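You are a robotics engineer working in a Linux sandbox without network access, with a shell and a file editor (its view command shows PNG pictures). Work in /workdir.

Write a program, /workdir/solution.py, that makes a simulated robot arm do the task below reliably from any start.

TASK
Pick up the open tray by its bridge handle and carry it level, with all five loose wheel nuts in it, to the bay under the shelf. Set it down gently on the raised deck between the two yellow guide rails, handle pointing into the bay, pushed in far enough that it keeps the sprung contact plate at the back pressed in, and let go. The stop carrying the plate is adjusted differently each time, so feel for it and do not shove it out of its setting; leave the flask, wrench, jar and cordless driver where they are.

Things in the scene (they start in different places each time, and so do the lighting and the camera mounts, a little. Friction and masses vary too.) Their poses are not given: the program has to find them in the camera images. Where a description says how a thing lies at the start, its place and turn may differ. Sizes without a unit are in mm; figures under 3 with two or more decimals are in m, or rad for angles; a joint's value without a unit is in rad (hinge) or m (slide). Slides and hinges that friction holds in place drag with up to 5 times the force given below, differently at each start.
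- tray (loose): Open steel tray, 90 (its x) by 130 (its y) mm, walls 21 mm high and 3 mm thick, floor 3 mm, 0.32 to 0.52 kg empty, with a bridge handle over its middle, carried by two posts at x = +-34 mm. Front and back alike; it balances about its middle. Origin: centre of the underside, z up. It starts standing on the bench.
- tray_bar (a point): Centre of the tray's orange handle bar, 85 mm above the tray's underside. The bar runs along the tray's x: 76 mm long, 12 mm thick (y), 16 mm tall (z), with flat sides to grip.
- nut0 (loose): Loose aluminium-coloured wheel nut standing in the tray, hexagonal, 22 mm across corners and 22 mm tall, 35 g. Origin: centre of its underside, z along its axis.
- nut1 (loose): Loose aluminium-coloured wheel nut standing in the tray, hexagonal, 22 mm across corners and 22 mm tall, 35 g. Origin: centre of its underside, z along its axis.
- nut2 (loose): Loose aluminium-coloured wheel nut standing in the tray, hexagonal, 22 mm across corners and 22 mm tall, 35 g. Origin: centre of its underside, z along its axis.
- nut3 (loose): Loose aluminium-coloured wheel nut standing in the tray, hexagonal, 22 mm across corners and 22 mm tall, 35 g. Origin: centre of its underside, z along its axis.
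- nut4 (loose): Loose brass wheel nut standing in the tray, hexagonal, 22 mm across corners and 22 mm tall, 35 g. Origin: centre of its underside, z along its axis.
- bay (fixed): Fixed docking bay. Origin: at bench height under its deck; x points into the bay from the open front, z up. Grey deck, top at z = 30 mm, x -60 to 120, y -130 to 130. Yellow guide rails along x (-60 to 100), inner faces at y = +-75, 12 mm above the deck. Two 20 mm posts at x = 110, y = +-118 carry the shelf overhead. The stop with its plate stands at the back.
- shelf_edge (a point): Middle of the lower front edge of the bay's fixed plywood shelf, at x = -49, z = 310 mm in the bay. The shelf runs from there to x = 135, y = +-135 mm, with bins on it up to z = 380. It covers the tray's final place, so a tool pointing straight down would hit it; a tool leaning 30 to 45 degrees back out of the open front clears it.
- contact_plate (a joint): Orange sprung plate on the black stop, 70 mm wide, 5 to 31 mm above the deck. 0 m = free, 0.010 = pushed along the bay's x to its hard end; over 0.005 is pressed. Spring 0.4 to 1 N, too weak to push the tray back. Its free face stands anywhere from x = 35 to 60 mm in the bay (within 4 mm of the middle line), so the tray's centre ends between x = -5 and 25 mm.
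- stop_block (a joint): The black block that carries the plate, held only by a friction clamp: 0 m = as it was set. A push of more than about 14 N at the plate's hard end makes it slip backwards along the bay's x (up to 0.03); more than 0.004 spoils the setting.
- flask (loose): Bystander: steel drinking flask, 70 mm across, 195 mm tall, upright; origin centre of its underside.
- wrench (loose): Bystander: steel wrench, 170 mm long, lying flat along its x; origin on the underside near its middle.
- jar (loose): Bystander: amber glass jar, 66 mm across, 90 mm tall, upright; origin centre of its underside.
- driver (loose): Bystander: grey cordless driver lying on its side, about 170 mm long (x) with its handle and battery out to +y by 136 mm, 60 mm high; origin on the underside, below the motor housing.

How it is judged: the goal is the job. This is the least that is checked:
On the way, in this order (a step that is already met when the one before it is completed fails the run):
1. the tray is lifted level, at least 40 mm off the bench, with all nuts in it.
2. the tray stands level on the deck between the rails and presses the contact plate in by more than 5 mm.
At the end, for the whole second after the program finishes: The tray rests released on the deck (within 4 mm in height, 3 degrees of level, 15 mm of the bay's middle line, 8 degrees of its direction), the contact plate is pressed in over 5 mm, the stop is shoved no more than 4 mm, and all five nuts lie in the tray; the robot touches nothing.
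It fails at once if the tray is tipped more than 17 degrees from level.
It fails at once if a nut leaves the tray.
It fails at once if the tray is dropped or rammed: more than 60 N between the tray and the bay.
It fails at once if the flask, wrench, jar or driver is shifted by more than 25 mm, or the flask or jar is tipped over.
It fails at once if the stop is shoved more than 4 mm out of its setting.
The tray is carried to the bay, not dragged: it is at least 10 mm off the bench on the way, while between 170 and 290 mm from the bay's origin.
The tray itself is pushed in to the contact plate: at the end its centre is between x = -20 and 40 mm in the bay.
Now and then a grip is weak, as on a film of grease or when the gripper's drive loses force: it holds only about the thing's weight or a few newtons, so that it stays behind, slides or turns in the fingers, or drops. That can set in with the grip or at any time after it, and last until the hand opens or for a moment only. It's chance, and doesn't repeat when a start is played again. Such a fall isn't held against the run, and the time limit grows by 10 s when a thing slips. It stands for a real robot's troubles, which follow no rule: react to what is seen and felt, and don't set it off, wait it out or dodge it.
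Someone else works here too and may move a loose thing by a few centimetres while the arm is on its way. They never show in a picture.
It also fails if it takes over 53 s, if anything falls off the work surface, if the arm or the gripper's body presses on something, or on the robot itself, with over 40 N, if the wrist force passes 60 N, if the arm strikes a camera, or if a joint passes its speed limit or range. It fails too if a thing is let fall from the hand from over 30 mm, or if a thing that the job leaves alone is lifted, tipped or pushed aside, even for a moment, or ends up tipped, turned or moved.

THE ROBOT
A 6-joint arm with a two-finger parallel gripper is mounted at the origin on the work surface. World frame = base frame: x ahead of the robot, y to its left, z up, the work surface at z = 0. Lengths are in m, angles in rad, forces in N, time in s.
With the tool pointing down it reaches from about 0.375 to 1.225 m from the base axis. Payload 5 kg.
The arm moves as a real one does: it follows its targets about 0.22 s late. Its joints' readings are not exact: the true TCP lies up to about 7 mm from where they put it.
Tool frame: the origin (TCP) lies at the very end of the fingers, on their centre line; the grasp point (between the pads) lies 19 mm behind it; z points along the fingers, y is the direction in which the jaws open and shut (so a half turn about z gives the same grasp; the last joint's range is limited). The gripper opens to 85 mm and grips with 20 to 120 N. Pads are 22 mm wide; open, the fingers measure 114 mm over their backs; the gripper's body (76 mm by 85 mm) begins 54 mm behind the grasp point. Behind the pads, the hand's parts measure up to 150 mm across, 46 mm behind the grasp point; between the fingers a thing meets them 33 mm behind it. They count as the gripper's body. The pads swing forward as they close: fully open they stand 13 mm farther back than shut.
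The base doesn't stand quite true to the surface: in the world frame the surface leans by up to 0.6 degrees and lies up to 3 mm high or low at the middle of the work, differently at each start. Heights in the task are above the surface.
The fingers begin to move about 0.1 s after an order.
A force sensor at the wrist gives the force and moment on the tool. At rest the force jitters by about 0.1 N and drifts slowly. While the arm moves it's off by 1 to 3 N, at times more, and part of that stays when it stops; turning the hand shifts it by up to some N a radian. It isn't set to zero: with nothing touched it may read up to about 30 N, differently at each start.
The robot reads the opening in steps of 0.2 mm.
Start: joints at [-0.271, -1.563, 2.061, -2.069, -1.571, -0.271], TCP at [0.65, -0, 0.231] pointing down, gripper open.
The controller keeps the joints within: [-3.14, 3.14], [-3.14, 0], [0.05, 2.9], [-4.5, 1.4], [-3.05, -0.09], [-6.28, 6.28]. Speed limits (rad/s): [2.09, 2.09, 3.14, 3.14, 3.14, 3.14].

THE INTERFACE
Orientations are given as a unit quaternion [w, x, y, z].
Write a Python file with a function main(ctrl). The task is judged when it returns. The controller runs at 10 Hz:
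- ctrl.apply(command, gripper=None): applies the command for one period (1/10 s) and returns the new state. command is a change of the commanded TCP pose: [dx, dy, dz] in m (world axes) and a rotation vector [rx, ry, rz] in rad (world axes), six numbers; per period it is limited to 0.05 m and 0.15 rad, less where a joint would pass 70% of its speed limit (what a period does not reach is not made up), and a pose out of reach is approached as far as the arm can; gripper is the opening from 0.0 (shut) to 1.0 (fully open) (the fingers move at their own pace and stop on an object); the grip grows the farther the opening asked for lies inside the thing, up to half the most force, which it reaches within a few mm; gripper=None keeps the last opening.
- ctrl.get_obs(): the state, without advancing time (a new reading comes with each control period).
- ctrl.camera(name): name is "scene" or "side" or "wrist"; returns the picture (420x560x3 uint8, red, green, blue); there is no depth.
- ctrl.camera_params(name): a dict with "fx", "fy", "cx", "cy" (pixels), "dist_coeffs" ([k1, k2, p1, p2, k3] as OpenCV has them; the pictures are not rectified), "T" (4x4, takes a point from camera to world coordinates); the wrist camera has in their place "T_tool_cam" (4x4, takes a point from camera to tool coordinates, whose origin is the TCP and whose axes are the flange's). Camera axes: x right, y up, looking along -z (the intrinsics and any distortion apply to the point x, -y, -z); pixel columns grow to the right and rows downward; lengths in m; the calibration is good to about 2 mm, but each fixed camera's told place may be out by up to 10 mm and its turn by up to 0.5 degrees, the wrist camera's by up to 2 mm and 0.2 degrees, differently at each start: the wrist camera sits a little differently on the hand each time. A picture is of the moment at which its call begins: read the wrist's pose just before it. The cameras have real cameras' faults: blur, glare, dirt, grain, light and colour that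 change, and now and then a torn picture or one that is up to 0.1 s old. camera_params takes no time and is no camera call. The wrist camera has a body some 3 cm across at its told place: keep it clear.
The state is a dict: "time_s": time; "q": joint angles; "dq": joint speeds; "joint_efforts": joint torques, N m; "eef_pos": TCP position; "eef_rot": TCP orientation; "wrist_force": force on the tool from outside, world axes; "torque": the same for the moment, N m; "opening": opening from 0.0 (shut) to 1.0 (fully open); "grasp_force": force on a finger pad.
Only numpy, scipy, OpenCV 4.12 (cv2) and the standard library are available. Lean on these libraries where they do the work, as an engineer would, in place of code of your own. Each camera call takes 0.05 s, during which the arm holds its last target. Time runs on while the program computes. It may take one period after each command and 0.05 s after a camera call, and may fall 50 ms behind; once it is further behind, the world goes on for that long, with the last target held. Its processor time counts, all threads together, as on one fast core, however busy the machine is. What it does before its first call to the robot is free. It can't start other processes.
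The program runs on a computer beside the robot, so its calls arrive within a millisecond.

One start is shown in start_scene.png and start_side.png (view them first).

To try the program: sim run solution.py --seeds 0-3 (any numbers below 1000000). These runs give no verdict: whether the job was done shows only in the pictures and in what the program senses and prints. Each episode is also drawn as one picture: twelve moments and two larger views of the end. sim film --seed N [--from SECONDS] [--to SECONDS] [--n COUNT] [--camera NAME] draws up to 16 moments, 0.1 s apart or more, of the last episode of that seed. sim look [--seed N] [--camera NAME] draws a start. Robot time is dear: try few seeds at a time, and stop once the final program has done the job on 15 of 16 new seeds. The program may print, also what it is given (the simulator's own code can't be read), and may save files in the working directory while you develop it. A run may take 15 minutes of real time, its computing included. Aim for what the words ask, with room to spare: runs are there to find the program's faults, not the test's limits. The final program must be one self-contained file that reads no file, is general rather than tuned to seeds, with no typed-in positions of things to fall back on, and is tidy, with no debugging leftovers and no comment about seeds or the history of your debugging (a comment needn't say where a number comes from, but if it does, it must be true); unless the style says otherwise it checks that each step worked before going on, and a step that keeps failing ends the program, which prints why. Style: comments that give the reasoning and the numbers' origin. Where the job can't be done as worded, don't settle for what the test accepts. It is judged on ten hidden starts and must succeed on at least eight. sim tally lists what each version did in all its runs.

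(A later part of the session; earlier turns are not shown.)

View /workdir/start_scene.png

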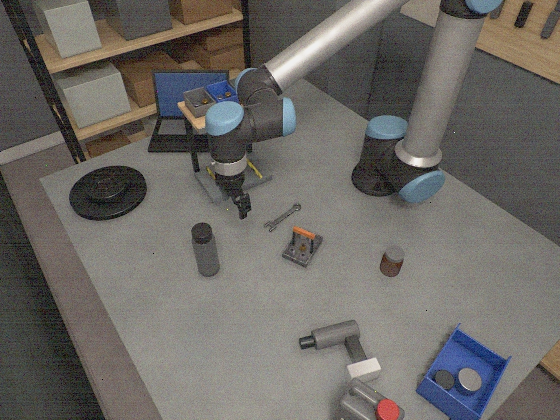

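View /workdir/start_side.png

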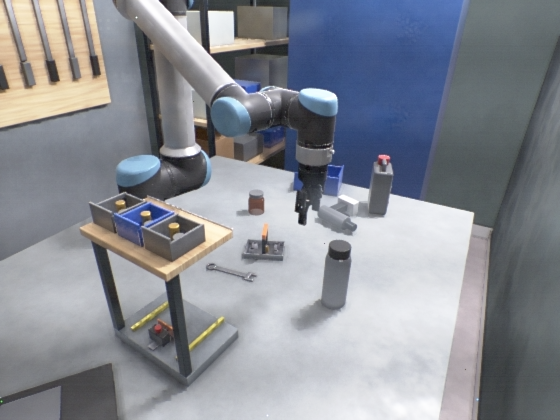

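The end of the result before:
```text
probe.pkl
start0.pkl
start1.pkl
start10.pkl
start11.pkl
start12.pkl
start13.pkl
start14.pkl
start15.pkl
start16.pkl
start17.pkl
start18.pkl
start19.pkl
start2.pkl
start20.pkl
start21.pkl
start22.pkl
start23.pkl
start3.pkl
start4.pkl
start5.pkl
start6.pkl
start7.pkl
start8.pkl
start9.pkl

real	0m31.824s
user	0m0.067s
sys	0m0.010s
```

```bash
cd /workdir; cat > ortho.py <<'E'
import cv2,numpy as np,pickle
def proj(p,P):
    Pc=(P-p['T'][:3,3])@p['T'][:3,:3];x=Pc[...,0]/-Pc[...,2];y=Pc[...,1]/Pc[...,2]
    k1,k2,p1,p2,k3=p['dist_coeffs'];r=x*x+y*y;f=1+r*(k1+r*(k2+r*k3))
    return np.stack([p['fx']*(x*f+2*p1*x*y+p2*(r+2*x*x))+p['cx'],p['fy']*(y*f+p1*(r+2*y*y)+2*p2*x*y)+p['cy']],-1)
def ortho(p,im,z,x0,x1,y0,y1,s=.002):
    X,Y=np.meshgrid(np.arange(x0,x1,s),np.arange(y1,y0,-s));u=proj(p,np.stack([X,Y,X*0+z],-1)).astype('f4')
    return cv2.remap(im,u,None,cv2.INTER_LINEAR)
if __name__=='__main__':
  for c,f,z,box,s in [('side','m0.png',.04,(.25,.75,-.5,0),.002),('scene','m1.png',.04,(.25,.9,-.45,.45),.0028)]:
    T=[]
    for i in range(24):
        D=pickle.load(open(f'd/start{i}.pkl','rb'));im=np.median(D[c][1],0).astype('u1')[:,:,::-1].copy()
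        o=ortho(D[c][0],im,z,*box,s);cv2.putText(o,str(i),(5,20),0,.7,(0,0,255),2);T.append(o)
    cv2.imwrite(f,np.vstack([np.hstack(T[8*j:8*j+8]) for j in range(3)]))
E
python3 ortho.py
```

View /workdir/m0.png

View /workdir/m1.png

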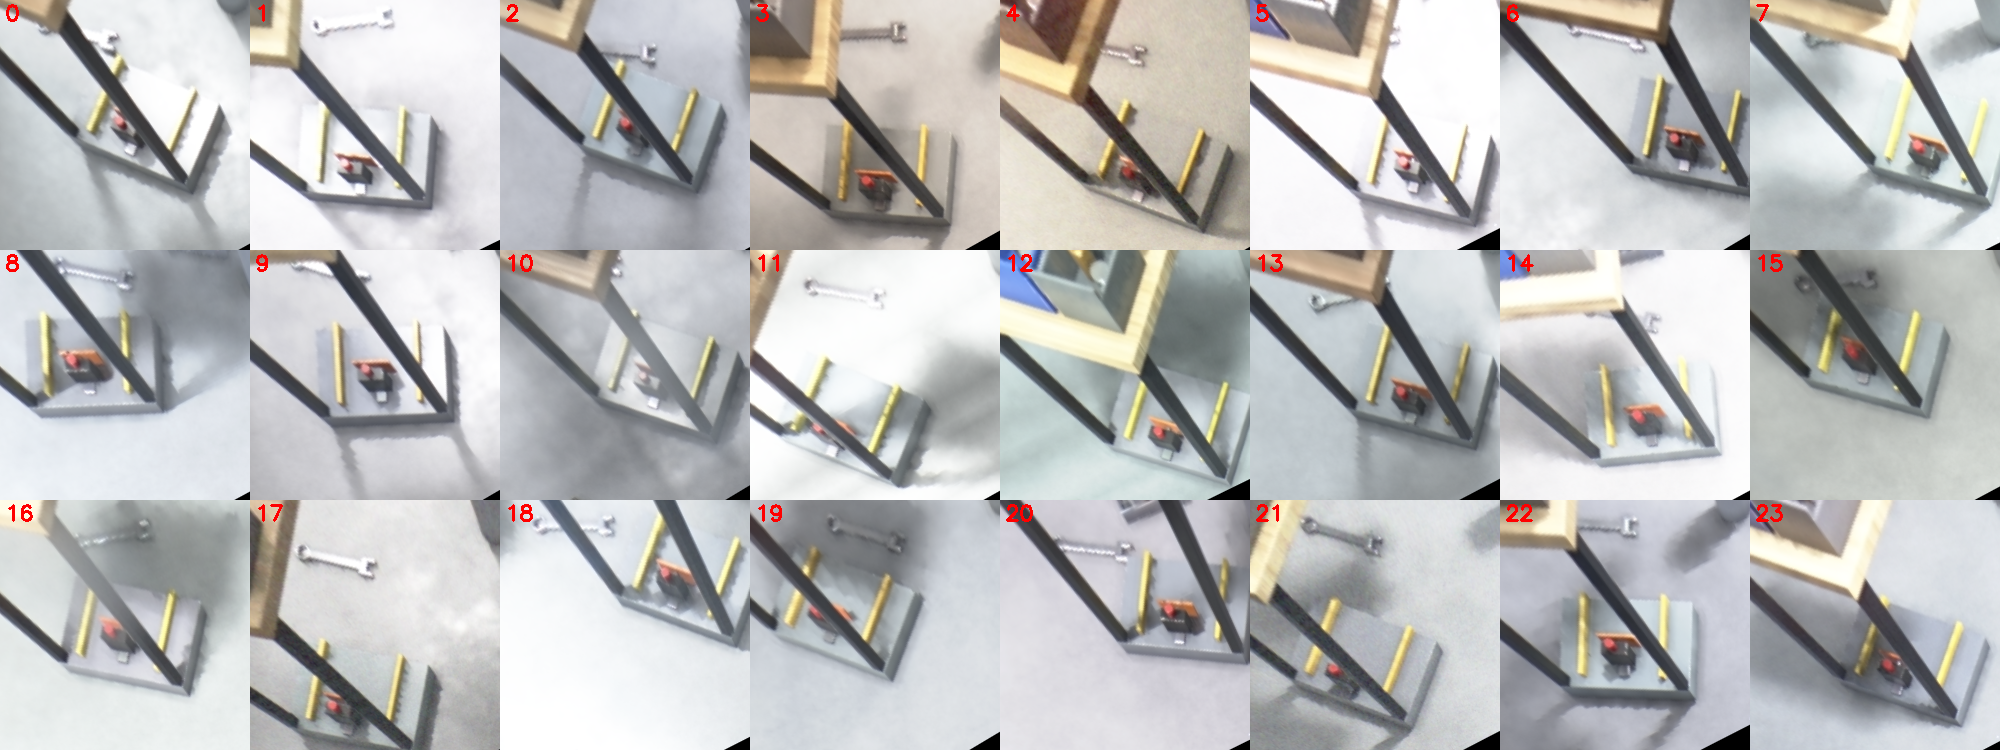

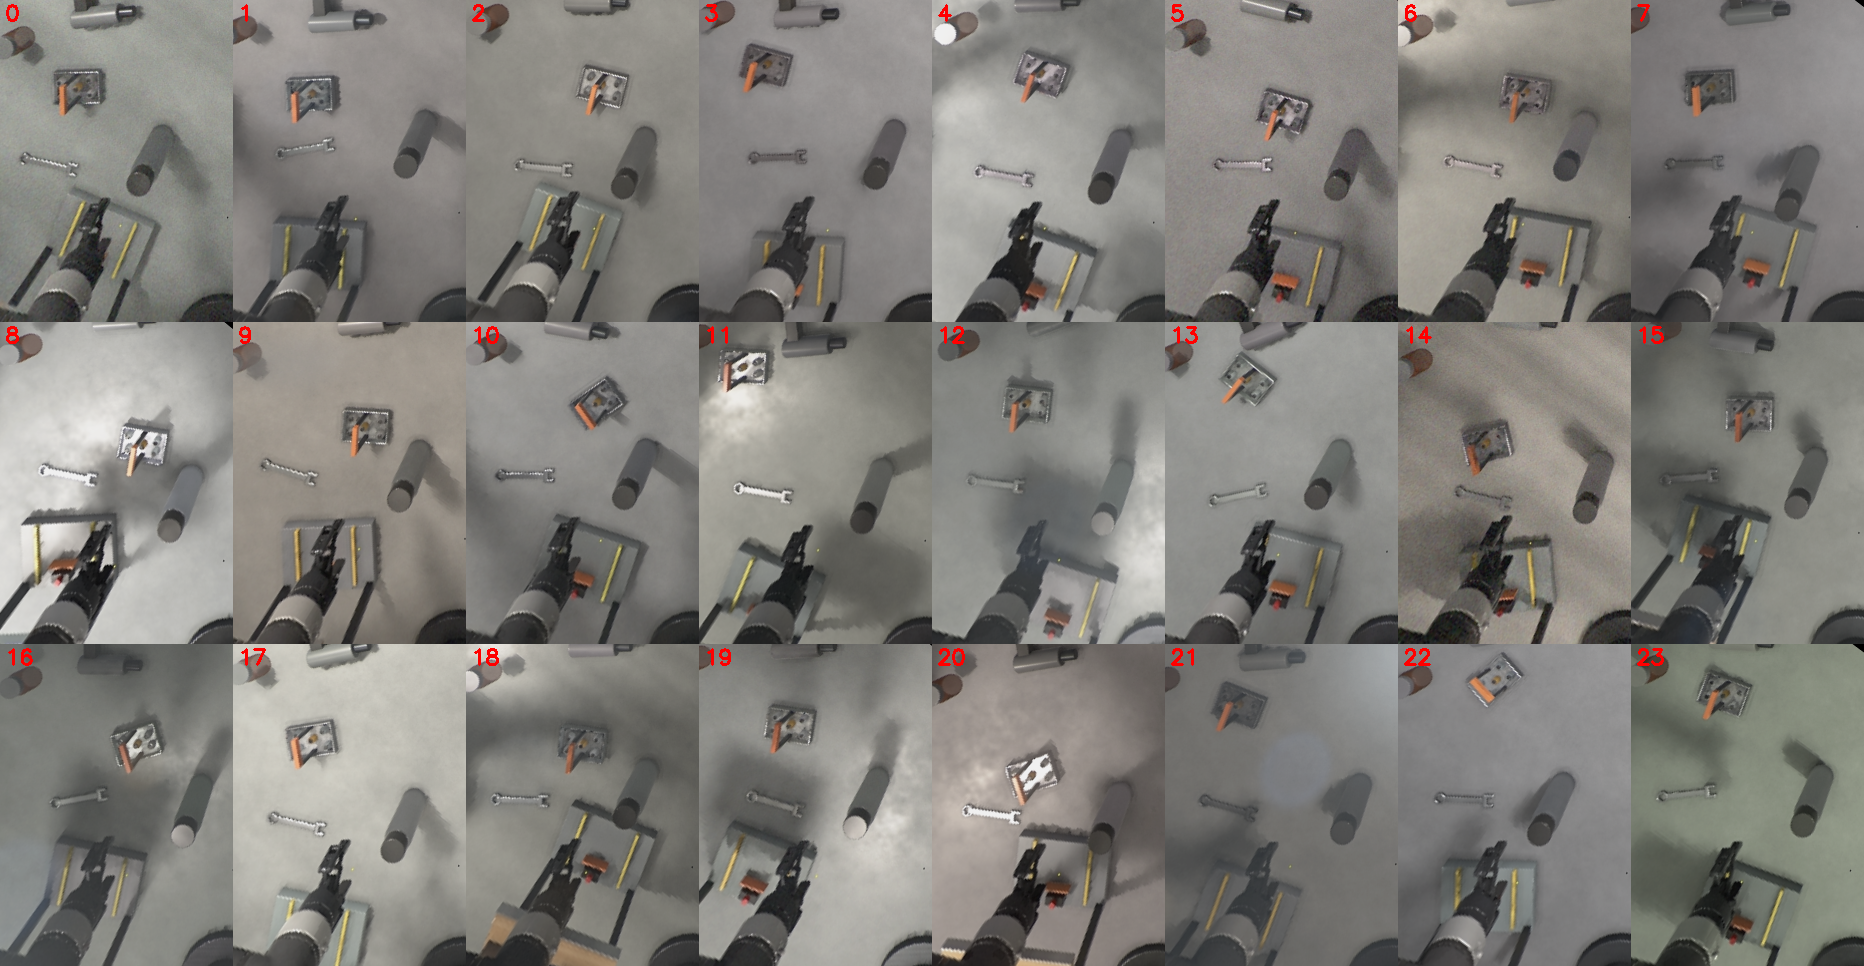

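```bash
cd /workdir; cat > probe2.py <<'E'
import numpy as np, pickle
from scipy.spatial.transform import Rotation as Ro
Rz=lambda a:Ro.from_euler('z',a).as_matrix()
def toolR(yaw,a):
    z=np.array([np.sin(a),0,-np.cos(a)]);x=np.array([np.cos(a),0,np.sin(a)])
    return Rz(yaw)@np.c_[x,np.cross(z,x),z]
def main(ctrl):
    np.set_printoptions(precision=3,suppress=True,linewidth=200)
    o=ctrl.get_obs();S={'p':o['eef_pos'].copy(),'R':Ro.from_quat(o['eef_rot'],scalar_first=True)};L=[]
    def go(p,R,n):
        d=(p-S['p'])/n;w=(Ro.from_matrix(R)*S['R'].inv()).as_rotvec()/n
        for i in range(n):o=ctrl.apply(np.r_[d,w])
        S['p']=p;S['R']=Ro.from_matrix(R);return o
    def snap():
        go(S['p'],S['R'].as_matrix(),5)
        L.append((ctrl.get_obs(),{c:(ctrl.camera_params(c),ctrl.camera(c)) for c in ['wrist','scene','side']}))
    y=np.radians(-114);B=lambda x,z:np.array([.541,-.201,0])+Rz(y)@[x,0,z]
    go(B(-.13,.24),toolR(y,0.0),20);snap()
    R=toolR(y,np.radians(45))
    go(B(-.12,.2),R,15);snap()
    go(B(-.10,.105),R,12);snap()
    for x in np.arange(-.10,.036,.002):
        o=go(B(x,.105),R,1);e=o['joint_efforts']
        print(round(x,3),(o['eef_pos']-B(0,0))@Rz(y),e,o['wrist_force'])
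        if x>-.09 and abs(e[0]-e0)>12:break
        if x<=-.09:e0=e[0]
    snap()
    pickle.dump(L,open('d/p2.pkl','wb'))
E
sim run probe2.py --seeds 0; python3 -c "
import cv2,numpy as np,pickle
L=pickle.load(open('d/p2.pkl','rb'))
cv2.imwrite('m0.png',np.vstack([np.hstack([l[1][c][1] for l in L]) for c in ['wrist','scene','side']])[:,:,::-1])"
```

View /workdir/m0.png

```text
seed 0: stopped at 9.14 s: the arm or the gripper's body pressed on something with over 40 N (arm forearm on bay_c5) (9.14 s)
  peaks (forces smoothed over 0.04 s; joint_speed as a share of its limit): {'wrist_N': 0.62, 'joint_speed': 0.29}
  printed:
    -0.1 [-0.1   -0.     0.105] [ -0.355 -56.14  -31.082  -3.6    -1.306  -0.006] [  6.598   6.972 -15.985]
    -0.098 [-0.1    0.     0.105] [ -1.226 -56.285 -30.887  -3.704  -1.395  -0.097] [  6.741   6.888 -16.021]
    -0.096 [-0.099  0.     0.105] [ -1.074 -56.238 -30.902  -3.623  -1.4    -0.112] [  6.342   7.049 -15.991]
    -0.094 [-0.098  0.     0.105] [ -0.752 -56.049 -30.94   -3.59   -1.441  -0.055] [  6.517   6.619 -16.077]
    -0.092 [-0.096  0.     0.105] [ -0.528 -55.883 -30.973  -3.571  -1.35    0.013] [  6.505   7.172 -16.082]
    -0.09 [-0.094  0.     0.105] [ -0.4   -55.855 -31.055  -3.545  -1.403  -0.001] [  6.312   7.066 -16.76 ]
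    -0.088 [-0.092  0.     0.105] [ -0.411 -55.642 -30.948  -3.62   -1.396  -0.001] [  6.849   7.023 -16.039]
    -0.086 [-0.09   0.     0.105] [ -0.318 -55.488 -30.971  -3.595  -1.337  -0.026] [  6.494   7.154 -16.296]
    -0.084 [-0.088  0.     0.105] [ -0.306 -55.389 -30.898  -3.629  -1.345  -0.005] [  6.733   7.043 -16.321]
    -0.082 [-0.086  0.     0.105] [ -0.29  -55.251 -30.927  -3.607  -1.433  -0.001] [  6.263   6.738 -16.416]
    -0.08 [-0.084  0.     0.105] [ -0.362 -55.107 -30.843  -3.608  -1.378  -0.041] [  6.167   7.086 -16.409]
    -0.078 [-0.082  0.     0.105] [ -0.318 -54.945 -30.807  -3.618  -1.352   0.009] [  6.633   6.923 -16.346]
    -0.076 [-0.08   0.     0.105] [ -0.336 -54.838 -30.737  -3.651  -1.383   0.032] [  6.467   7.051 -16.309]
    -0.074 [-0.078  0.     0.105] [ -0.371 -54.758 -30.773  -3.632  -1.38   -0.057] [  6.456   7.268 -16.711]
    -0.072 [-0.076  0.     0.105] [ -0.359 -54.69  -30.733  -3.631  -1.348  -0.007] [  6.165   6.861 -16.354]
    -0.07 [-0.074  0.     0.105] [ -0.339 -54.58  -30.689  -3.625  -1.33   -0.013] [  6.533   6.561 -16.195]
    -0.068 [-0.072  0.     0.105] [ -0.304 -54.386 -30.654  -3.658  -1.353   0.009] [  6.068   6.448 -15.857]
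    -0.066 [-0.07   0.     0.105] [ -0.323 -54.263 -30.635  -3.651  -1.345  -0.01 ] [  6.124   6.905 -16.098]
    -0.064 [-0.068  0.     0.105] [ -0.357 -54.175 -30.566  -3.67   -1.404  -0.029] [  6.454   6.784 -16.58 ]
    -0.062 [-0.066  0.     0.105] [ -0.267 -54.081 -30.574  -3.715  -1.395  -0.017] [  6.472   6.176 -16.799]
    -0.06 [-0.064  0.     0.105] [ -0.33  -53.956 -30.485  -3.698  -1.395   0.015] [  6.756   6.962 -16.417]
    -0.058 [-0.062  0.     0.105] [ -0.326 -53.861 -30.505  -3.672  -1.416  -0.015] [  6.244   7.076 -16.751]
    -0.056 [-0.06   0.     0.105] [ -0.325 -53.786 -30.458  -3.689  -1.358  -0.009] [  5.78    6.718 -16.48 ]
    -0.054 [-0.058  0.     0.105] [ -0.271 -53.564 -30.429  -3.667  -1.386  -0.002] [  6.139   6.46  -16.356]
seed 0 drawn, picture: /workdir/pics/film_26_0.png
1 run
Traceback (most recent call last):
  File "<string>", line 3, in <module>
    L=pickle.load(open('d/p2.pkl','rb'))
                  ~~~~^^^^^^^^^^^^^^^^^
FileNotFoundError: [Errno 2] No such file or directory: 'd/p2.pkl'
```

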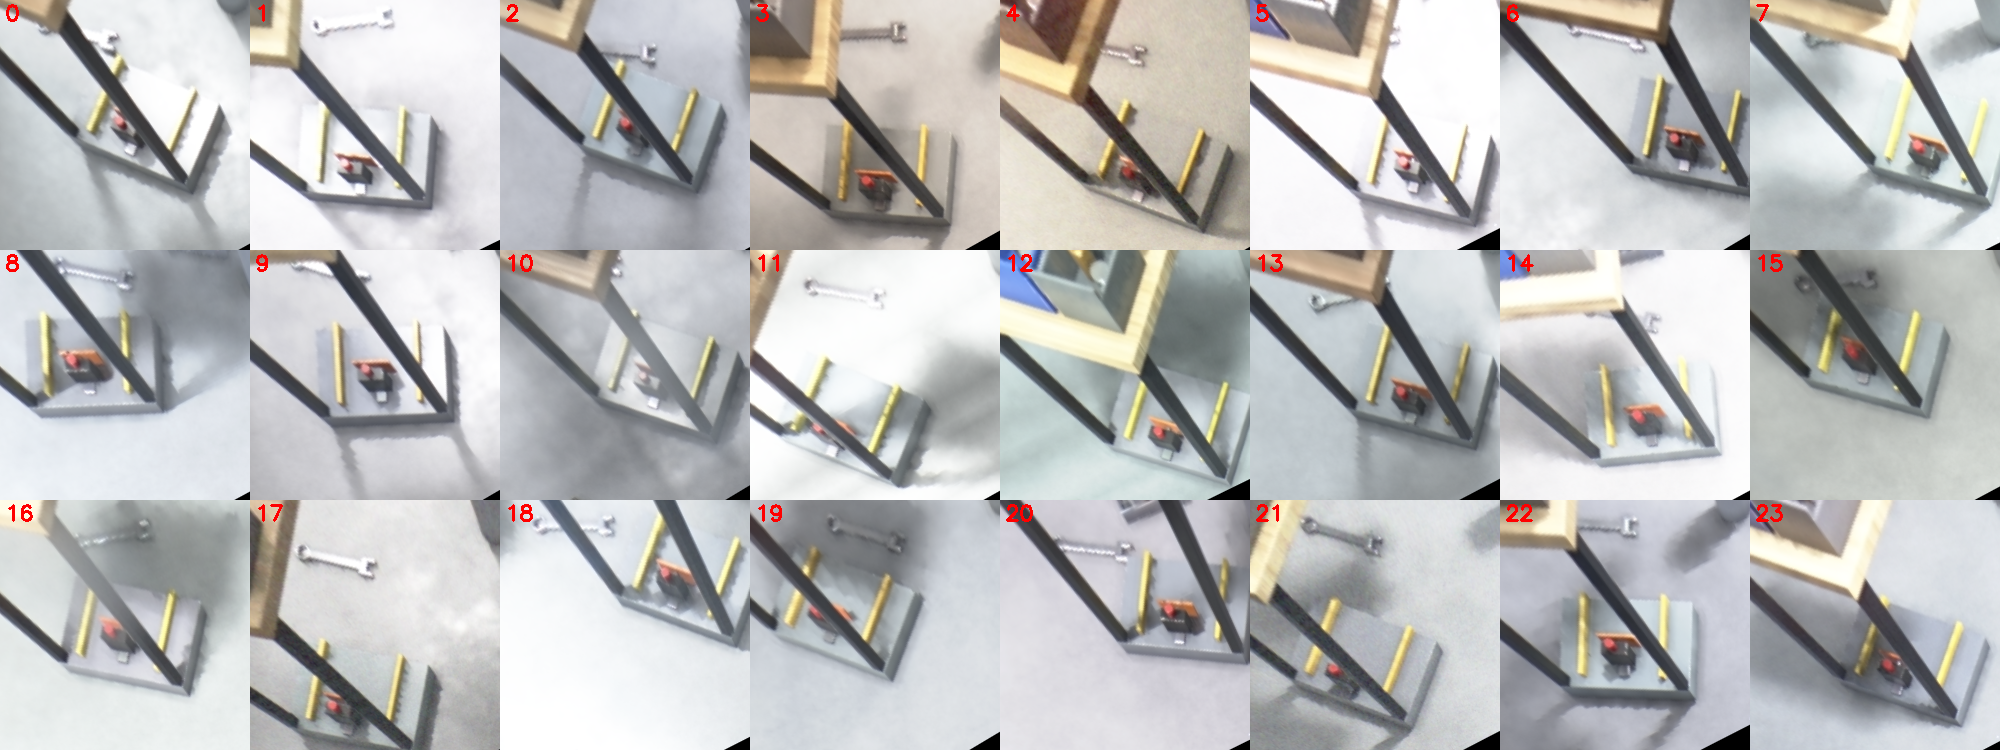

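```bash
cd /workdir; sim film --seed 0 --from 9.1 --to 9.14 --n 1 --camera side;  sim film --seed 0 --from 2.3 --to 9.1 --n 6 --camera wrist; sim film --seed 0 --from 9.1 --to 9.14 --n 1 --camera scene
```

View /workdir/pics/film_26_0.png

```text
picture: /workdir/pics/part_0_0.png
picture: /workdir/pics/part_1_0.png
picture: /workdir/pics/part_2_0.png
```

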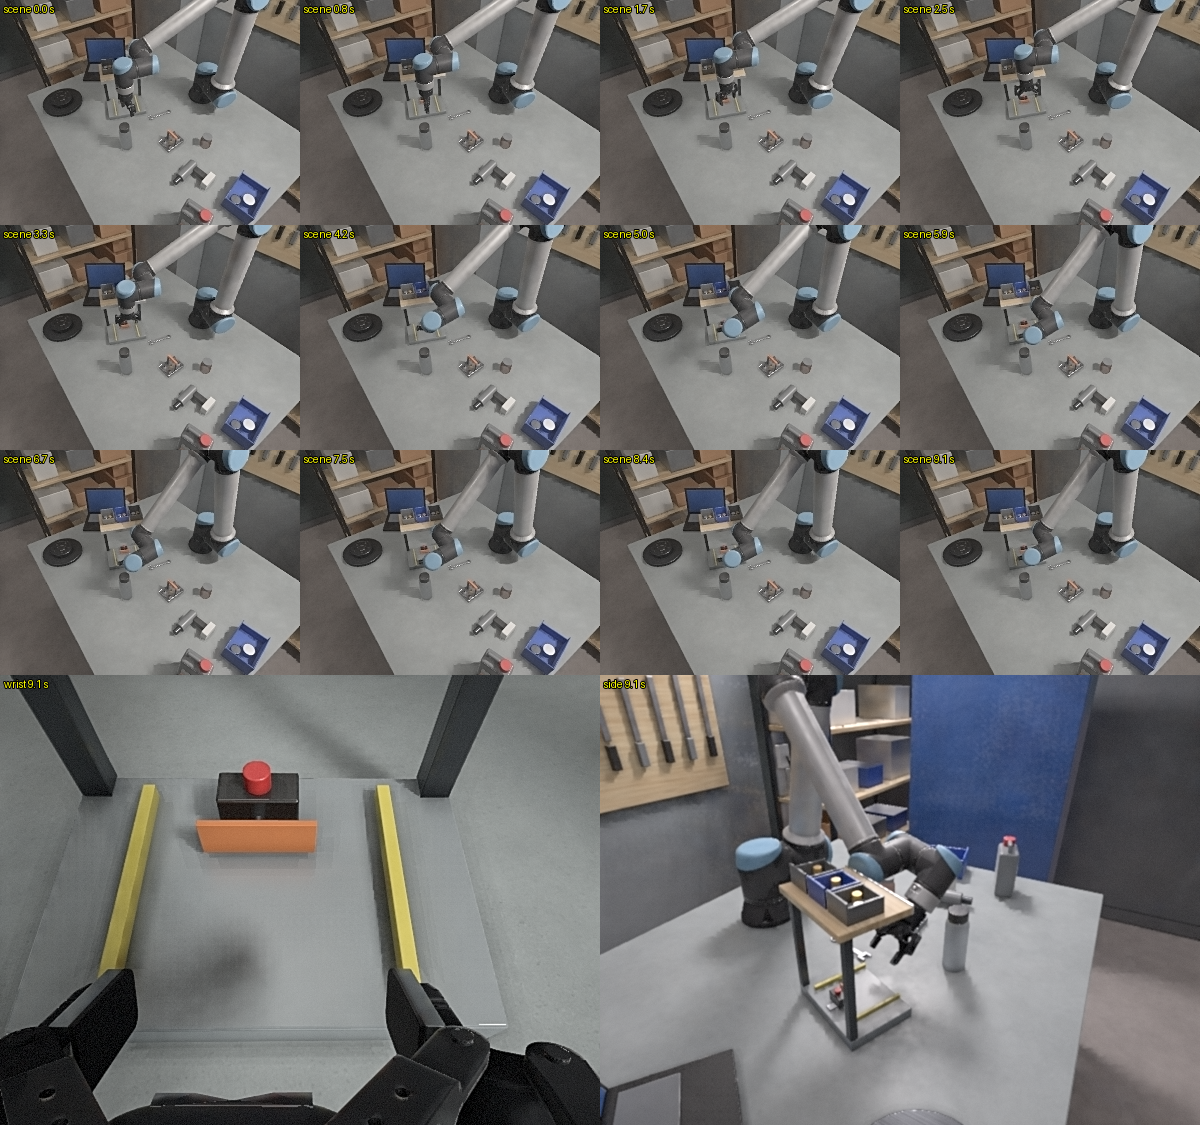

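```bash
cd /workdir; cat > vis.py <<'E'
import cv2, numpy as np
from scipy.spatial.transform import Rotation
cv2.setNumThreads(1)
def rot_z(a):
    return Rotation.from_rotvec([0, 0, a]).as_matrix()

class View:
    def __init__(self, image, params, pose):
        self.rgb = image.astype(np.float32)
        self.params, self.R, self.origin = params, pose[:3, :3], pose[:3, 3]
    def project(self, points):
        c = (points - self.origin) @ self.R
        depth = np.maximum(-c[..., 2], 1e-3)
        x, y = c[..., 0] / depth, -c[..., 1] / depth
        p = self.params
        k1, k2, p1, p2, k3 = p["dist_coeffs"]
        r = x * x + y * y
        f = 1 + r * (k1 + r * (k2 + r * k3))
        return np.stack([p["fx"] * (x * f + 2 * p1 * x * y + p2 * (r + 2 * x * x)) + p["cx"],
                         p["fy"] * (y * f + p1 * (r + 2 * y * y) + 2 * p2 * x * y) + p["cy"]], -1)
    def sample(self, layer, points):
        uv = self.project(points).astype(np.float32)
        return cv2.remap(layer, uv, None, cv2.INTER_LINEAR, borderValue=0)
    def tint(self, hue, width):
        rgb = cv2.GaussianBlur(self.rgb, (0, 0), 0.7)
        rgb *= 1/ (lambda m:m/m.mean())(np.median(rgb[::8, ::8].reshape(-1,3),0))
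        r,g,b=cv2.split(rgb)
        h = cv2.cvtColor(rgb, cv2.COLOR_RGB2HSV)
        return (h[...,1]*h[...,2]/(h[...,2]+40))*np.exp(-.5*(((h[...,0]-hue+180)%360-180)/width)**2)

CELL=.003
def grid(z, cell=CELL, box=(.2,1.0,-.55,.55)):
    x,y=np.meshgrid(np.arange(box[0],box[1],cell),np.arange(box[2],box[3],cell))
    return np.stack([x,y,np.full_like(x,z)],-1)
def strip_kernel(yaw,length,offsets,width):
    n=int(np.hypot(length/2,max(offsets)+3*width)/CELL)+1
    x,y=np.meshgrid(*[np.arange(-n,n+1)*CELL]*2)
    u,v=x*np.cos(yaw)+y*np.sin(yaw),y*np.cos(yaw)-x*np.sin(yaw)
    k=sum((1-((v-o)/width)**2)*np.exp(-.5*((v-o)/width)**2) for o in offsets)*np.clip((length/2-abs(u))/CELL+.5,0,1)
    return (k/k[k>0].sum()).astype(np.float32)
def find_strips(m,pts,length,offsets,width,step):
    best=(-1,)
    for yaw in np.arange(0,np.pi,step):
        _,s,_,(i,j)=cv2.minMaxLoc(cv2.filter2D(m,-1,strip_kernel(yaw,length,offsets,width),borderType=cv2.BORDER_CONSTANT))
        if s>best[0]:best=(s,pts[j,i],yaw)
    return best
def find_flask(views,box=(.3,1.0,-.45,.5)):
    base=grid(0,.005,box);tot=1
    for v in views:
        g=np.log(cv2.GaussianBlur(v.rgb.mean(2),(0,0),.8)+15)
        ray=base-v.origin;ray[...,2]=0;ray/=np.linalg.norm(ray,axis=-1,keepdims=True)
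        side=np.cross(ray,[0,0,1.]);up=np.array([0,0,1.])
        f=lambda s,z,r=0:v.sample(g,base+side*s+up*z-ray*r)
        e=[np.mean([np.minimum(abs(f(s*.041,z)-f(s*.029,z)),.25) for z in (.02,.05,.08,.11,.14)],0) for s in (-1,1)]
        cap=np.min([f(s,.135,.033)-f(s,.183,.024) for s in (-.012,0,.012)],0)
        tot=tot*(np.sqrt(e[0]*e[1])+.02)*(np.clip(cap,0,.4)+.05)
    tot=cv2.GaussianBlur(tot,(0,0),1)
    _,s,_,(i,j)=cv2.minMaxLoc(tot)
    t2=tot.copy();cv2.circle(t2,(i,j),10,0,-1)
    return s**.5,base[j,i],t2.max()**.5
if __name__=='__main__':
    import pickle,time
    np.set_printoptions(precision=3,suppress=True)
    out=[];T=[]
    for i in range(24):
        D=pickle.load(open(f'd/start{i}.pkl','rb'));t0=time.process_time()
        V=[View(np.median(D[c][1],0),D[c][0],D[c][0]['T']) for c in ('scene','side')]
        P=grid(.04);m=sum(np.minimum(v.sample(v.tint(52,12),P),.3) for v in V)
        s,c,yaw=find_strips(m,P,.16,(-.079,.079),.009,np.radians(4));yaw-=np.pi;bay=c-rot_z(yaw)@[.02,0,.04]
        t1=time.process_time()
        P=grid(.088);m=V[0].sample(V[0].tint(22,10),P);m[np.linalg.norm(P-bay,axis=-1)<.2]=0
        s2,c2,y2=find_strips(m,P,.076,(0,),.011,np.radians(6))
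        t2=time.process_time()
        s3,c3,s4=find_flask(V)
        print(i,'bay %.2f'%s,bay[:2],round(np.degrees(yaw)),'bar %.2f'%s2,c2[:2],round(np.degrees(y2))-180,'flask %.3f %.3f'%(s3,s4),c3[:2],np.array([t1-t0,t2-t1,time.process_time()-t2]))
        out.append((bay,yaw,c2,y2-np.pi,c3))
        im=V[0].rgb.astype('u1')[:,:,::-1].copy()
        for L in [bay+np.array([[-.06,.079,.04],[.1,.079,.04],[.1,-.079,.04],[-.06,-.079,.04]])@rot_z(yaw).T,c2+np.array([[.038,0,0],[-.038,0,0]])@rot_z(y2).T,c3+np.array([[0,0,0],[0,0,.195]])]:
            cv2.polylines(im,[V[0].project(L).round().astype('i4')],False,(0,255,0))
        T.append(im[130:330,150:430])
    cv2.imwrite('m0.png',np.vstack([np.hstack(T[6*j:6*j+6]) for j in range(4)]))
    pickle.dump(out,open('d/layouts.pkl','wb'))
E
OMP_NUM_THREADS=1 python3 vis.py
```

View /workdir/m0.png

```text
0 bay 0.27 [ 0.534 -0.201] -112 bar 0.36 [0.452 0.194] -90 flask 0.073 0.034 [0.695 0.05 ] [0.217 0.163 0.049]
1 bay 0.28 [ 0.478 -0.248] -96 bar 0.33 [0.449 0.176] -90 flask 0.034 0.032 [0.675 0.43 ] [0.211 0.169 0.051]
2 bay 0.15 [ 0.54  -0.177] -112 bar 0.34 [0.62  0.194] -102 flask 0.047 0.031 [0.745 0.03 ] [0.217 0.17  0.052]
3 bay 0.31 [ 0.516 -0.29 ] -92 bar 0.40 [0.422 0.26 ] -108 flask 0.074 0.053 [0.785 0.06 ] [0.216 0.171 0.053]
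4 bay 0.31 [ 0.561 -0.282] -112 bar 0.25 [0.542 0.23 ] -108 flask 0.099 0.048 [0.765 0.035] [0.221 0.17  0.052]
5 bay 0.27 [ 0.592 -0.294] -104 bar 0.30 [0.569 0.128] -108 flask 0.064 0.035 [0.77  0.035] [0.218 0.174 0.053]
6 bay 0.35 [ 0.641 -0.23 ] -100 bar 0.32 [0.593 0.173] -102 flask 0.064 0.048 [ 0.585 -0.12 ] [0.23  0.173 0.051]
7 bay 0.25 [ 0.625 -0.231] -104 bar 0.40 [0.458 0.194] -84 flask 0.071 0.056 [ 0.735 -0.01 ] [0.215 0.169 0.048]
8 bay 0.19 [ 0.424 -0.185] -88 bar 0.11 [0.644 0.098] -96 flask 0.051 0.044 [ 0.505 -0.335] [0.206 0.16  0.049]
9 bay 0.32 [ 0.505 -0.191] -88 bar 0.35 [0.611 0.149] -96 flask 0.037 0.031 [0.76 0.06] [0.205 0.158 0.048]
10 bay 0.18 [ 0.584 -0.207] -108 bar 0.37 [0.602 0.212] -54 flask 0.076 0.038 [0.74 0.07] [0.199 0.159 0.048]
11 bay 0.27 [ 0.45  -0.297] -112 bar 0.15 [0.359 0.317] -90 flask 0.086 0.034 [0.755 0.015] [0.202 0.167 0.05 ]
12 bay 0.20 [ 0.61  -0.303] -104 bar 0.31 [0.503 0.209] -96 flask 0.052 0.035 [ 0.645 -0.45 ] [0.213 0.168 0.053]
13 bay 0.30 [ 0.592 -0.228] -104 bar 0.36 [0.467 0.281] -126 flask 0.073 0.045 [0.725 0.07 ] [0.213 0.164 0.051]
14 bay 0.29 [ 0.543 -0.278] -84 bar 0.31 [0.488 0.089] -78 flask 0.046 0.042 [0.805 0.035] [0.21  0.167 0.051]
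15 bay 0.32 [ 0.493 -0.15 ] -104 bar 0.26 [0.569 0.179] -90 flask 0.068 0.039 [0.76  0.045] [0.212 0.166 0.051]
16 bay 0.30 [ 0.509 -0.2  ] -100 bar 0.21 [0.62  0.158] -72 flask 0.044 0.026 [0.8   0.035] [0.219 0.17  0.051]
17 bay 0.18 [ 0.475 -0.342] -104 bar 0.29 [0.455 0.167] -78 flask 0.059 0.041 [ 0.735 -0.025] [0.224 0.171 0.054]
18 bay 0.37 [ 0.633 -0.111] -112 bar 0.27 [0.563 0.158] -96 flask 0.065 0.032 [0.74  0.075] [0.215 0.168 0.051]
19 bay 0.17 [ 0.431 -0.168] -108 bar 0.30 [0.491 0.212] -96 flask 0.074 0.052 [0.745 0.05 ] [0.214 0.166 0.051]
20 bay 0.28 [ 0.613 -0.17 ] -96 bar 0.14 [0.518 0.071] -72 flask 0.059 0.057 [ 0.59 -0.14] [0.22  0.167 0.05 ]
21 bay 0.31 [ 0.477 -0.276] -112 bar 0.29 [0.443 0.269] -114 flask 0.038 0.035 [ 0.5  -0.31] [0.236 0.174 0.051]
22 bay 0.42 [ 0.495 -0.245] -92 bar 0.42 [0.509 0.341] -48 flask 0.079 0.047 [0.7  0.04] [0.21  0.166 0.051]
23 bay 0.31 [ 0.575 -0.273] -108 bar 0.33 [0.497 0.302] -108 flask 0.069 0.055 [0.77  0.055] [0.207 0.165 0.05 ]
```

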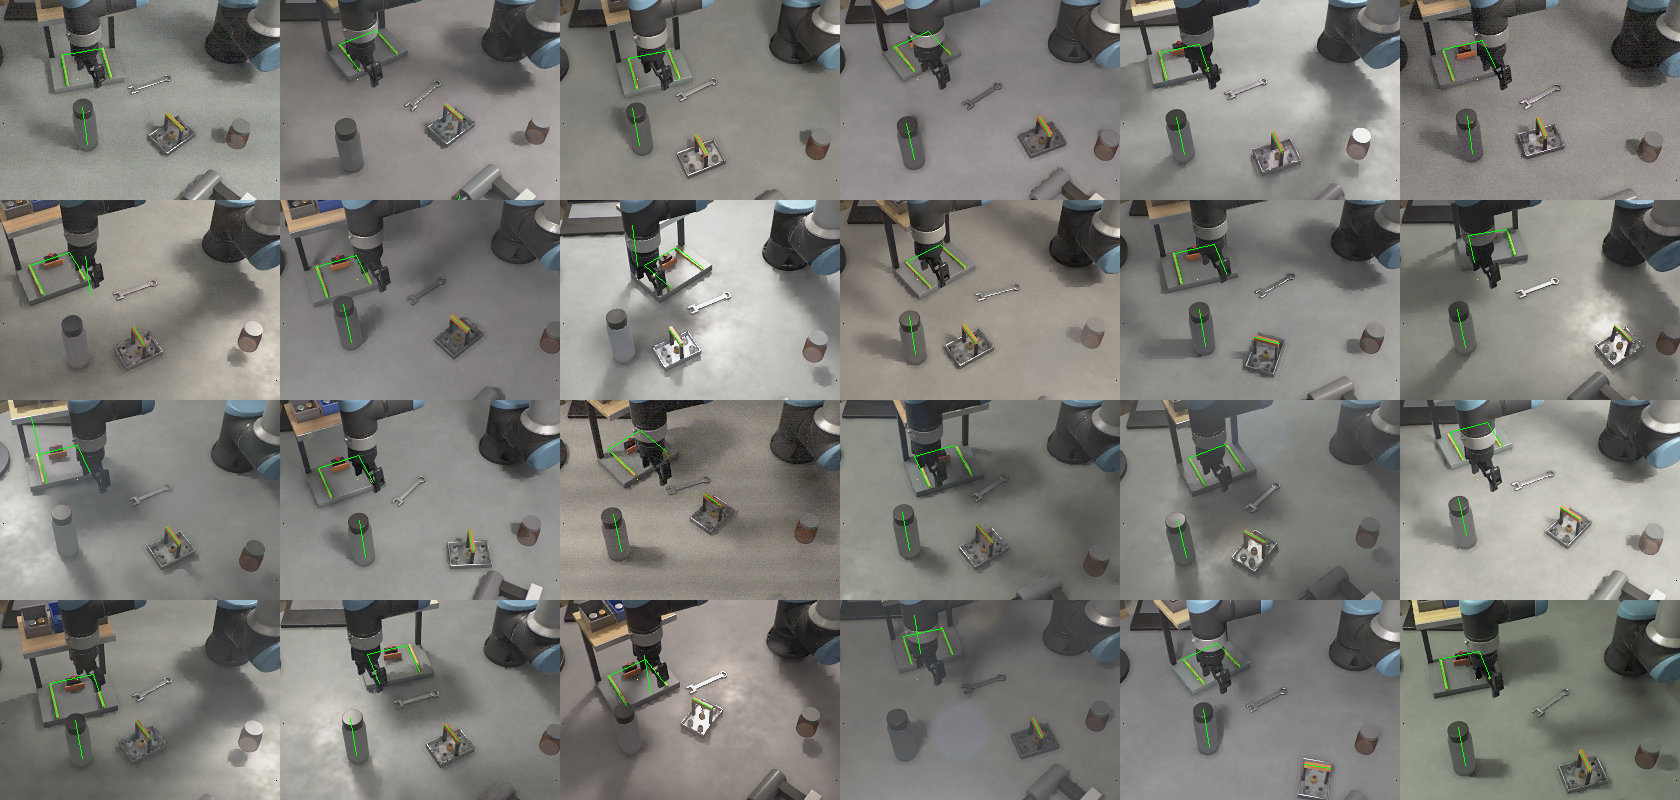

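```bash
cd /workdir; python3 - <<'E'
s=open('vis.py').read()
a=s.index('def find_flask');b=s.index("if __name__")
s=s[:a]+'''def find_flask(views,bay,box=(.3,1.0,-.45,.5)):
    base=grid(0,.005,box);tot=1
    for v in views:
        g=np.log(cv2.GaussianBlur(v.rgb.mean(2),(0,0),.8)+15)
        ray=base-v.origin;ray[...,2]=0;ray/=np.linalg.norm(ray,axis=-1,keepdims=True)
        side=np.cross(ray,[0,0,1.]);up=np.array([0,0,1.])
        f=lambda s,z,r=0:v.sample(g,base+side*s+up*z-ray*r)
        Z=(.02,.05,.08,.11,.14)
        e=[np.mean([np.minimum(abs(f(s*.041,z)-f(s*.029,z)),.2) for z in Z],0) for s in (-1,1)]
        body=np.array([[f(s,z,.03) for z in Z] for s in (-.015,0,.015)])
        rough=np.abs(np.diff(body,axis=1)).mean((0,1))
        cap=np.min([f(s,.14,.033)-f(s,.183,.026) for s in (-.012,0,.012)],0)
        sc=(np.sqrt(e[0]*e[1])+.01)*(np.clip(cap,0,.4)+.02)/(1+(rough/.07)**2)
        tot=tot*cv2.GaussianBlur(sc,(0,0),1.5)
    tot[np.linalg.norm(base-bay,axis=-1)<.15]=0
    _,s,_,(i,j)=cv2.minMaxLoc(tot)
    t2=tot.copy();cv2.circle(t2,(i,j),10,0,-1)
    return s**.5*10,base[j,i],t2.max()**.5*10
'''+s[b:].replace('find_flask(V)','find_flask(V,bay)')
open('vis.py','w').write(s)
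E
OMP_NUM_THREADS=1 python3 vis.py | sed 's/bay.*flask//'
```

View /workdir/m0.png

```text
0  0.387 0.175 [0.695 0.05 ] [0.2   0.154 0.07 ]
1  0.215 0.175 [0.775 0.085] [0.202 0.16  0.068]
2  0.317 0.147 [0.745 0.03 ] [0.2   0.159 0.07 ]
3  0.427 0.143 [0.785 0.06 ] [0.209 0.167 0.072]
4  0.542 0.153 [0.765 0.03 ] [0.2   0.152 0.067]
5  0.326 0.178 [0.77  0.035] [0.195 0.151 0.067]
6  0.240 0.067 [0.76  0.085] [0.193 0.152 0.067]
7  0.341 0.179 [ 0.735 -0.01 ] [0.194 0.155 0.068]
8  0.291 0.086 [ 0.77 -0.01] [0.198 0.151 0.067]
9  0.314 0.163 [0.76 0.06] [0.191 0.15  0.066]
10  0.344 0.187 [0.74 0.07] [0.187 0.151 0.067]
11  0.319 0.202 [0.755 0.015] [0.19  0.153 0.068]
12  0.182 0.167 [ 0.645 -0.45 ] [0.187 0.15  0.065]
13  0.381 0.178 [0.725 0.07 ] [0.192 0.15  0.065]
14  0.261 0.098 [0.805 0.035] [0.191 0.152 0.067]
15  0.361 0.170 [0.76 0.04] [0.189 0.152 0.071]
16  0.244 0.127 [0.8   0.035] [0.198 0.152 0.067]
17  0.341 0.116 [ 0.74  -0.015] [0.196 0.155 0.069]
18  0.330 0.061 [0.74  0.075] [0.193 0.156 0.068]
19  0.400 0.149 [0.745 0.05 ] [0.199 0.152 0.067]
20  0.335 0.138 [0.765 0.01 ] [0.201 0.157 0.07 ]
21  0.193 0.101 [0.785 0.03 ] [0.203 0.151 0.067]
22  0.425 0.063 [0.7  0.04] [0.192 0.153 0.07 ]
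23  0.391 0.091 [0.77  0.055] [0.198 0.155 0.069]
```

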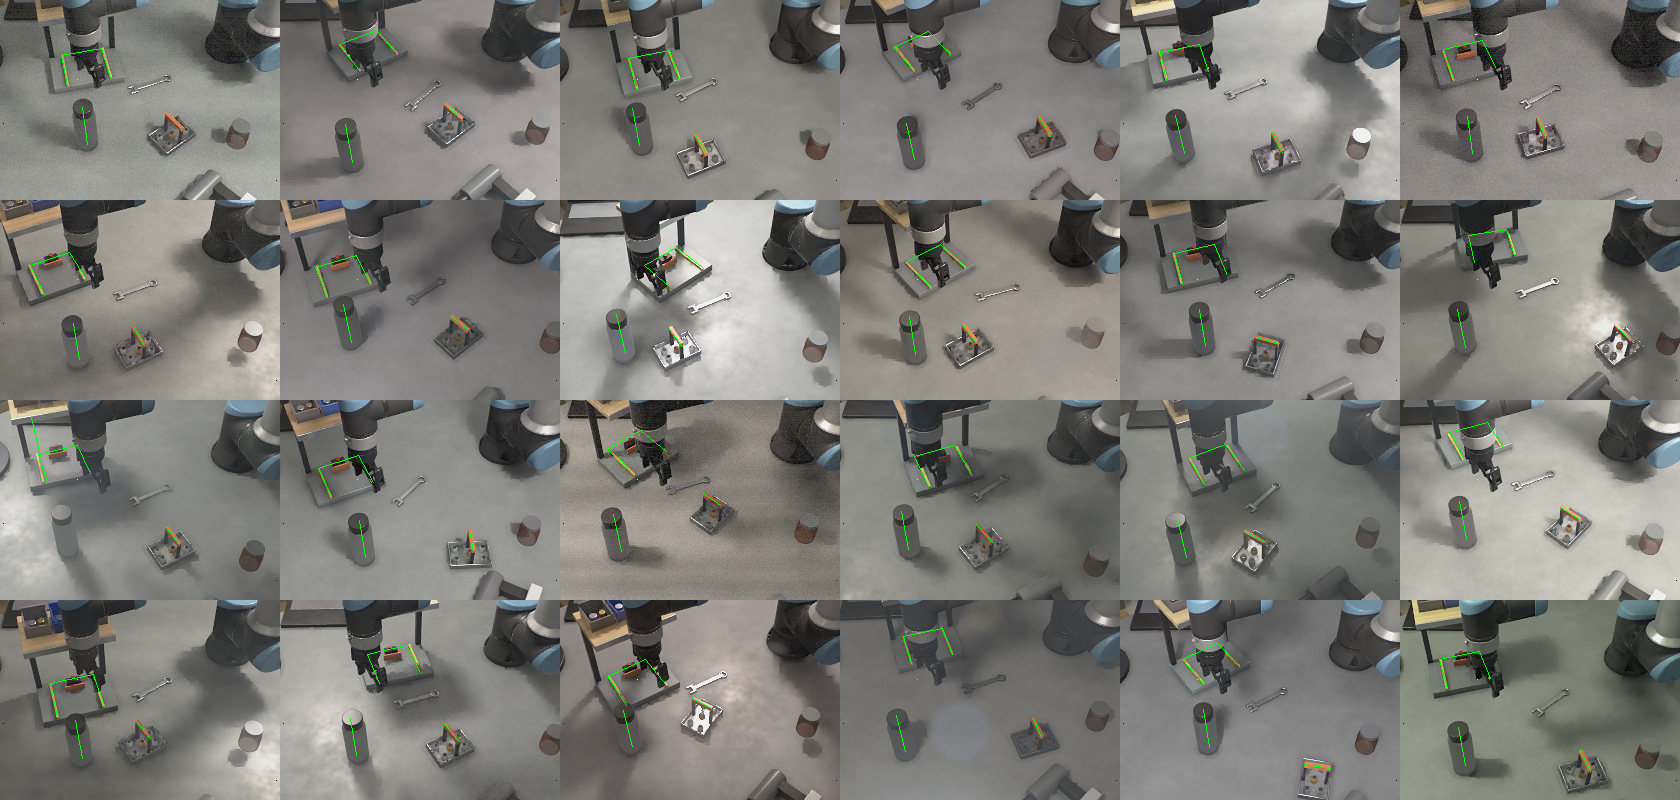

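```bash
cd /workdir; cat > feas.py <<'E'
import numpy as np,pickle
from vis import rot_z,Rotation
np.set_printoptions(precision=3,suppress=True,linewidth=200)
def toolR(yaw,a):
    z=np.array([np.sin(a),0,-np.cos(a)]);x=np.array([np.cos(a),0,np.sin(a)])
    return rot_z(yaw)@np.c_[x,np.cross(z,x),z]
def spheres(p,R):
    z=R[:,2];w3=p-.289*z;q1=np.arctan2(w3[1],w3[0])-np.arcsin(.17415/np.hypot(*w3[:2]))
    n=np.array([-np.sin(q1),np.cos(q1),0]);r=np.array([np.cos(q1),np.sin(q1),0]);up=np.array([0,0,1.])
    e=np.cross(z,n);e/=np.linalg.norm(e);w2=w3-.11985*e;w1=w2-.17415*n
    u,v=w1@r,w1[2]-.1807;d=np.hypot(u,v);al=np.arctan2(v,u)+np.arccos((.6127**2+d*d-.57155**2)/(2*.6127*d))
    el=.6127*(np.cos(al)*r+np.sin(al)*up)+.1807*up
    S=[];add=lambda P,rad:S.append(np.c_[P,np.full(len(P),rad)])
    t=np.linspace(0,2*np.pi,16,endpoint=False)[:,None]
    add(w1-.016*n+.036*(np.cos(t)*r+np.sin(t)*up),.012)
    add(np.linspace(w1+.022*n,w2,8),.05)
    add(np.linspace(w1,w1+.4*(el-w1),12)+.039*n,.047)
    add(np.linspace(w2-.02*e,w3,6),.05)
    add(np.linspace(w3-.02*z,p-.105*z,10),.05)
    add(p+np.array([[0,.05,-.07],[0,-.05,-.07],[.066,.014,-.143],[0,0,-.03]])@R.T,.025)
    return np.vstack(S)
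def boxd(P,lo,hi):
    d=np.maximum(lo-P,P-hi);return np.linalg.norm(np.maximum(d,0),axis=1)+np.minimum(d.max(1),0)
def clear(p,R,bay,yaw,fl):
    S=spheres(p,R);B=(S[:,:3]-bay)@rot_z(yaw)
    sh=(boxd(B,np.array([-.049,-.135,.31]),np.array([.135,.135,.38]))-S[:,3]).min()
    d=np.c_[np.linalg.norm(S[:,:2]-fl[:2],axis=1)-.035,S[:,2]-.195]
    f=(np.linalg.norm(np.maximum(d,0),axis=1)+np.minimum(d.max(1),0)-S[:,3]).min()
    return sh,f
if __name__=='__main__':
  rad=np.radians
  for i,(bay,yaw,bar,by,fl) in enumerate(pickle.load(open('d/layouts.pkl','rb'))):
    if i==12:fl=np.array([.77,.02,0])
    s=f'{i:2d} rel {np.degrees(yaw-np.arctan2(bay[1],bay[0]))+90:4.0f} |'
    for x,dy in [(.025,0),(.025,4),(-.04,0),(-.04,4),(-.04,8)]:
        res=[]
        for a in range(35,71,5):
            R=toolR(yaw+rad(dy),rad(a));p=bay+rot_z(yaw)@[x,0,.118]+.012*R[:,2]
            c=clear(p,R,bay,yaw,fl);res.append((min(min(c),.025),-a,c))
        m,a,c=max(res);s+=f' a{-a} {c[0]*1000:4.0f} {c[1]*1000:4.0f} |'
    s+='|'
    for dy in (0,15,30):
        res=[]
        for a in range(30,71,5):
            R=toolR(yaw+rad(dy),rad(a))
            c=np.min([clear(bay+rot_z(yaw)@[x,0,.043],R,bay,yaw,fl) for x in (-.11,-.07,-.025)],0);res.append((min(min(c),.025),-a,tuple(c)))
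        m,a,c=max(res);s+=f' a{-a} {c[0]*1000:4.0f} {c[1]*1000:4.0f} |'
    print(s)
E
echo "             single dy0    single dy4    front dy0     front dy4      front dy8     push dy0  push15  push30"; python3 feas.py
```

```text
             single dy0    single dy4    front dy0     front dy4      front dy8     push dy0  push15  push30
 0 rel   -1 | a70  -14   -9 | a70  -11    5 | a60    3    7 | a60    3   15 | a65   20   13 || a45  -19  -23 | a60   30   15 | a40   35   54 |
 1 rel   21 | a55   33  229 | a50   31  256 | a50   34  218 | a50   40  230 | a45   32  253 || a35   26  203 | a30   45  241 | a30   48  246 |
 2 rel   -4 | a70  -21   32 | a70  -19   50 | a70   23   28 | a70   23   43 | a70   25   58 || a70   23   27 | a65   29   57 | a40   28   72 |
 3 rel   27 | a50   32  239 | a45   28  267 | a45   39  227 | a40   30  249 | a40   29  258 || a30   29  209 | a30   59  237 | a30   48  242 |
 4 rel    5 | a70    8   51 | a70   17   63 | a65   31   24 | a65   38   37 | a60   29   68 || a50   13    6 | a45   32   62 | a35   38  117 |
 5 rel   12 | a65   30   75 | a60   29  104 | a55   27   78 | a55   32   87 | a55   40   98 || a45   29   36 | a35   33   97 | a30   48  135 |
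 6 rel   10 | a65   23   37 | a65   32   47 | a60   35   26 | a60   43   35 | a55   30   63 || a40    6   15 | a35   25   56 | a30   40   92 |
 7 rel    6 | a60   -2   11 | a60    9   19 | a50   -0   11 | a55   12    5 | a55   17   12 || a35  -20  -27 | a35   14    1 | a30   28   20 |
 8 rel   26 | a50   32  272 | a45   28  277 | a45   28  252 | a45   36  255 | a40   29  257 || a30   26  242 | a30   59  252 | a30   48  266 |
 9 rel   23 | a50   27  203 | a50   32  215 | a50   38  189 | a45   28  202 | a45   37  208 || a35   30  172 | a30   49  180 | a30   48  190 |
10 rel    2 | a70   -5    6 | a70    5   20 | a60   11   18 | a65   26   12 | a65   34   26 || a45  -10  -11 | a50   30   28 | a35   28   73 |
11 rel   11 | a70   22  140 | a70   24  155 | a60   33  127 | a60   40  141 | a55   29  170 || a50   29   97 | a35   27  176 | a30   42  214 |
12 rel   12 | a65   32   59 | a60   31   88 | a55   27   64 | a55   32   73 | a55   41   83 || a45   30   19 | a35   33   80 | a30   48  117 |
13 rel    7 | a65    9   28 | a70   25   22 | a60   25   20 | a60   30   28 | a60   39   39 || a40   -5    6 | a40   28   36 | a30   29   81 |
14 rel   33 | a45   28  254 | a45   28  265 | a40   30  240 | a40   30  249 | a40   29  257 || a30   48  218 | a30   59  224 | a30   48  233 |
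15 rel    3 | a70   -5  130 | a70    1  148 | a70   31  128 | a70   35  142 | a65   31  156 || a65   31  120 | a55   29  133 | a35   27  146 |
16 rel   11 | a70   23  163 | a70   25  183 | a60   33  167 | a60   41  181 | a55   30  197 || a50   30  160 | a35   27  180 | a30   42  189 |
17 rel   22 | a50   25  195 | a50   32  206 | a50   36  160 | a45   25  188 | a45   35  198 || a35   27  141 | a30   45  182 | a30   48  204 |
18 rel  -12 | a65  -46  -29 | a70  -38  -36 | a55  -21  -28 | a55  -22  -24 | a55  -25  -18 || a65   -5  -55 | a50  -15  -30 | a35   -4  -17 |
19 rel    3 | a70   -6  153 | a70   -2  172 | a70   29  147 | a70   32  164 | a65   27  182 || a65   29  146 | a60   27  173 | a40   40  187 |
20 rel   10 | a70   26   47 | a65   26   64 | a60   32   48 | a60   39   58 | a55   27   69 || a50   30   28 | a40   36   40 | a30   38   51 |
21 rel    8 | a70   13  140 | a70   19  156 | a65   37  115 | a60   28  143 | a60   37  159 || a55   30   91 | a40   26  169 | a30   30  215 |
22 rel   24 | a50   32  162 | a45   26  188 | a45   27  149 | a45   35  158 | a40   29  175 || a35   34  120 | a30   53  146 | a30   48  152 |
23 rel    7 | a70   18   63 | a70   27   75 | a60   26   55 | a60   31   66 | a60   41   79 || a50   23   17 | a40   30   86 | a30   31  136 |
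```

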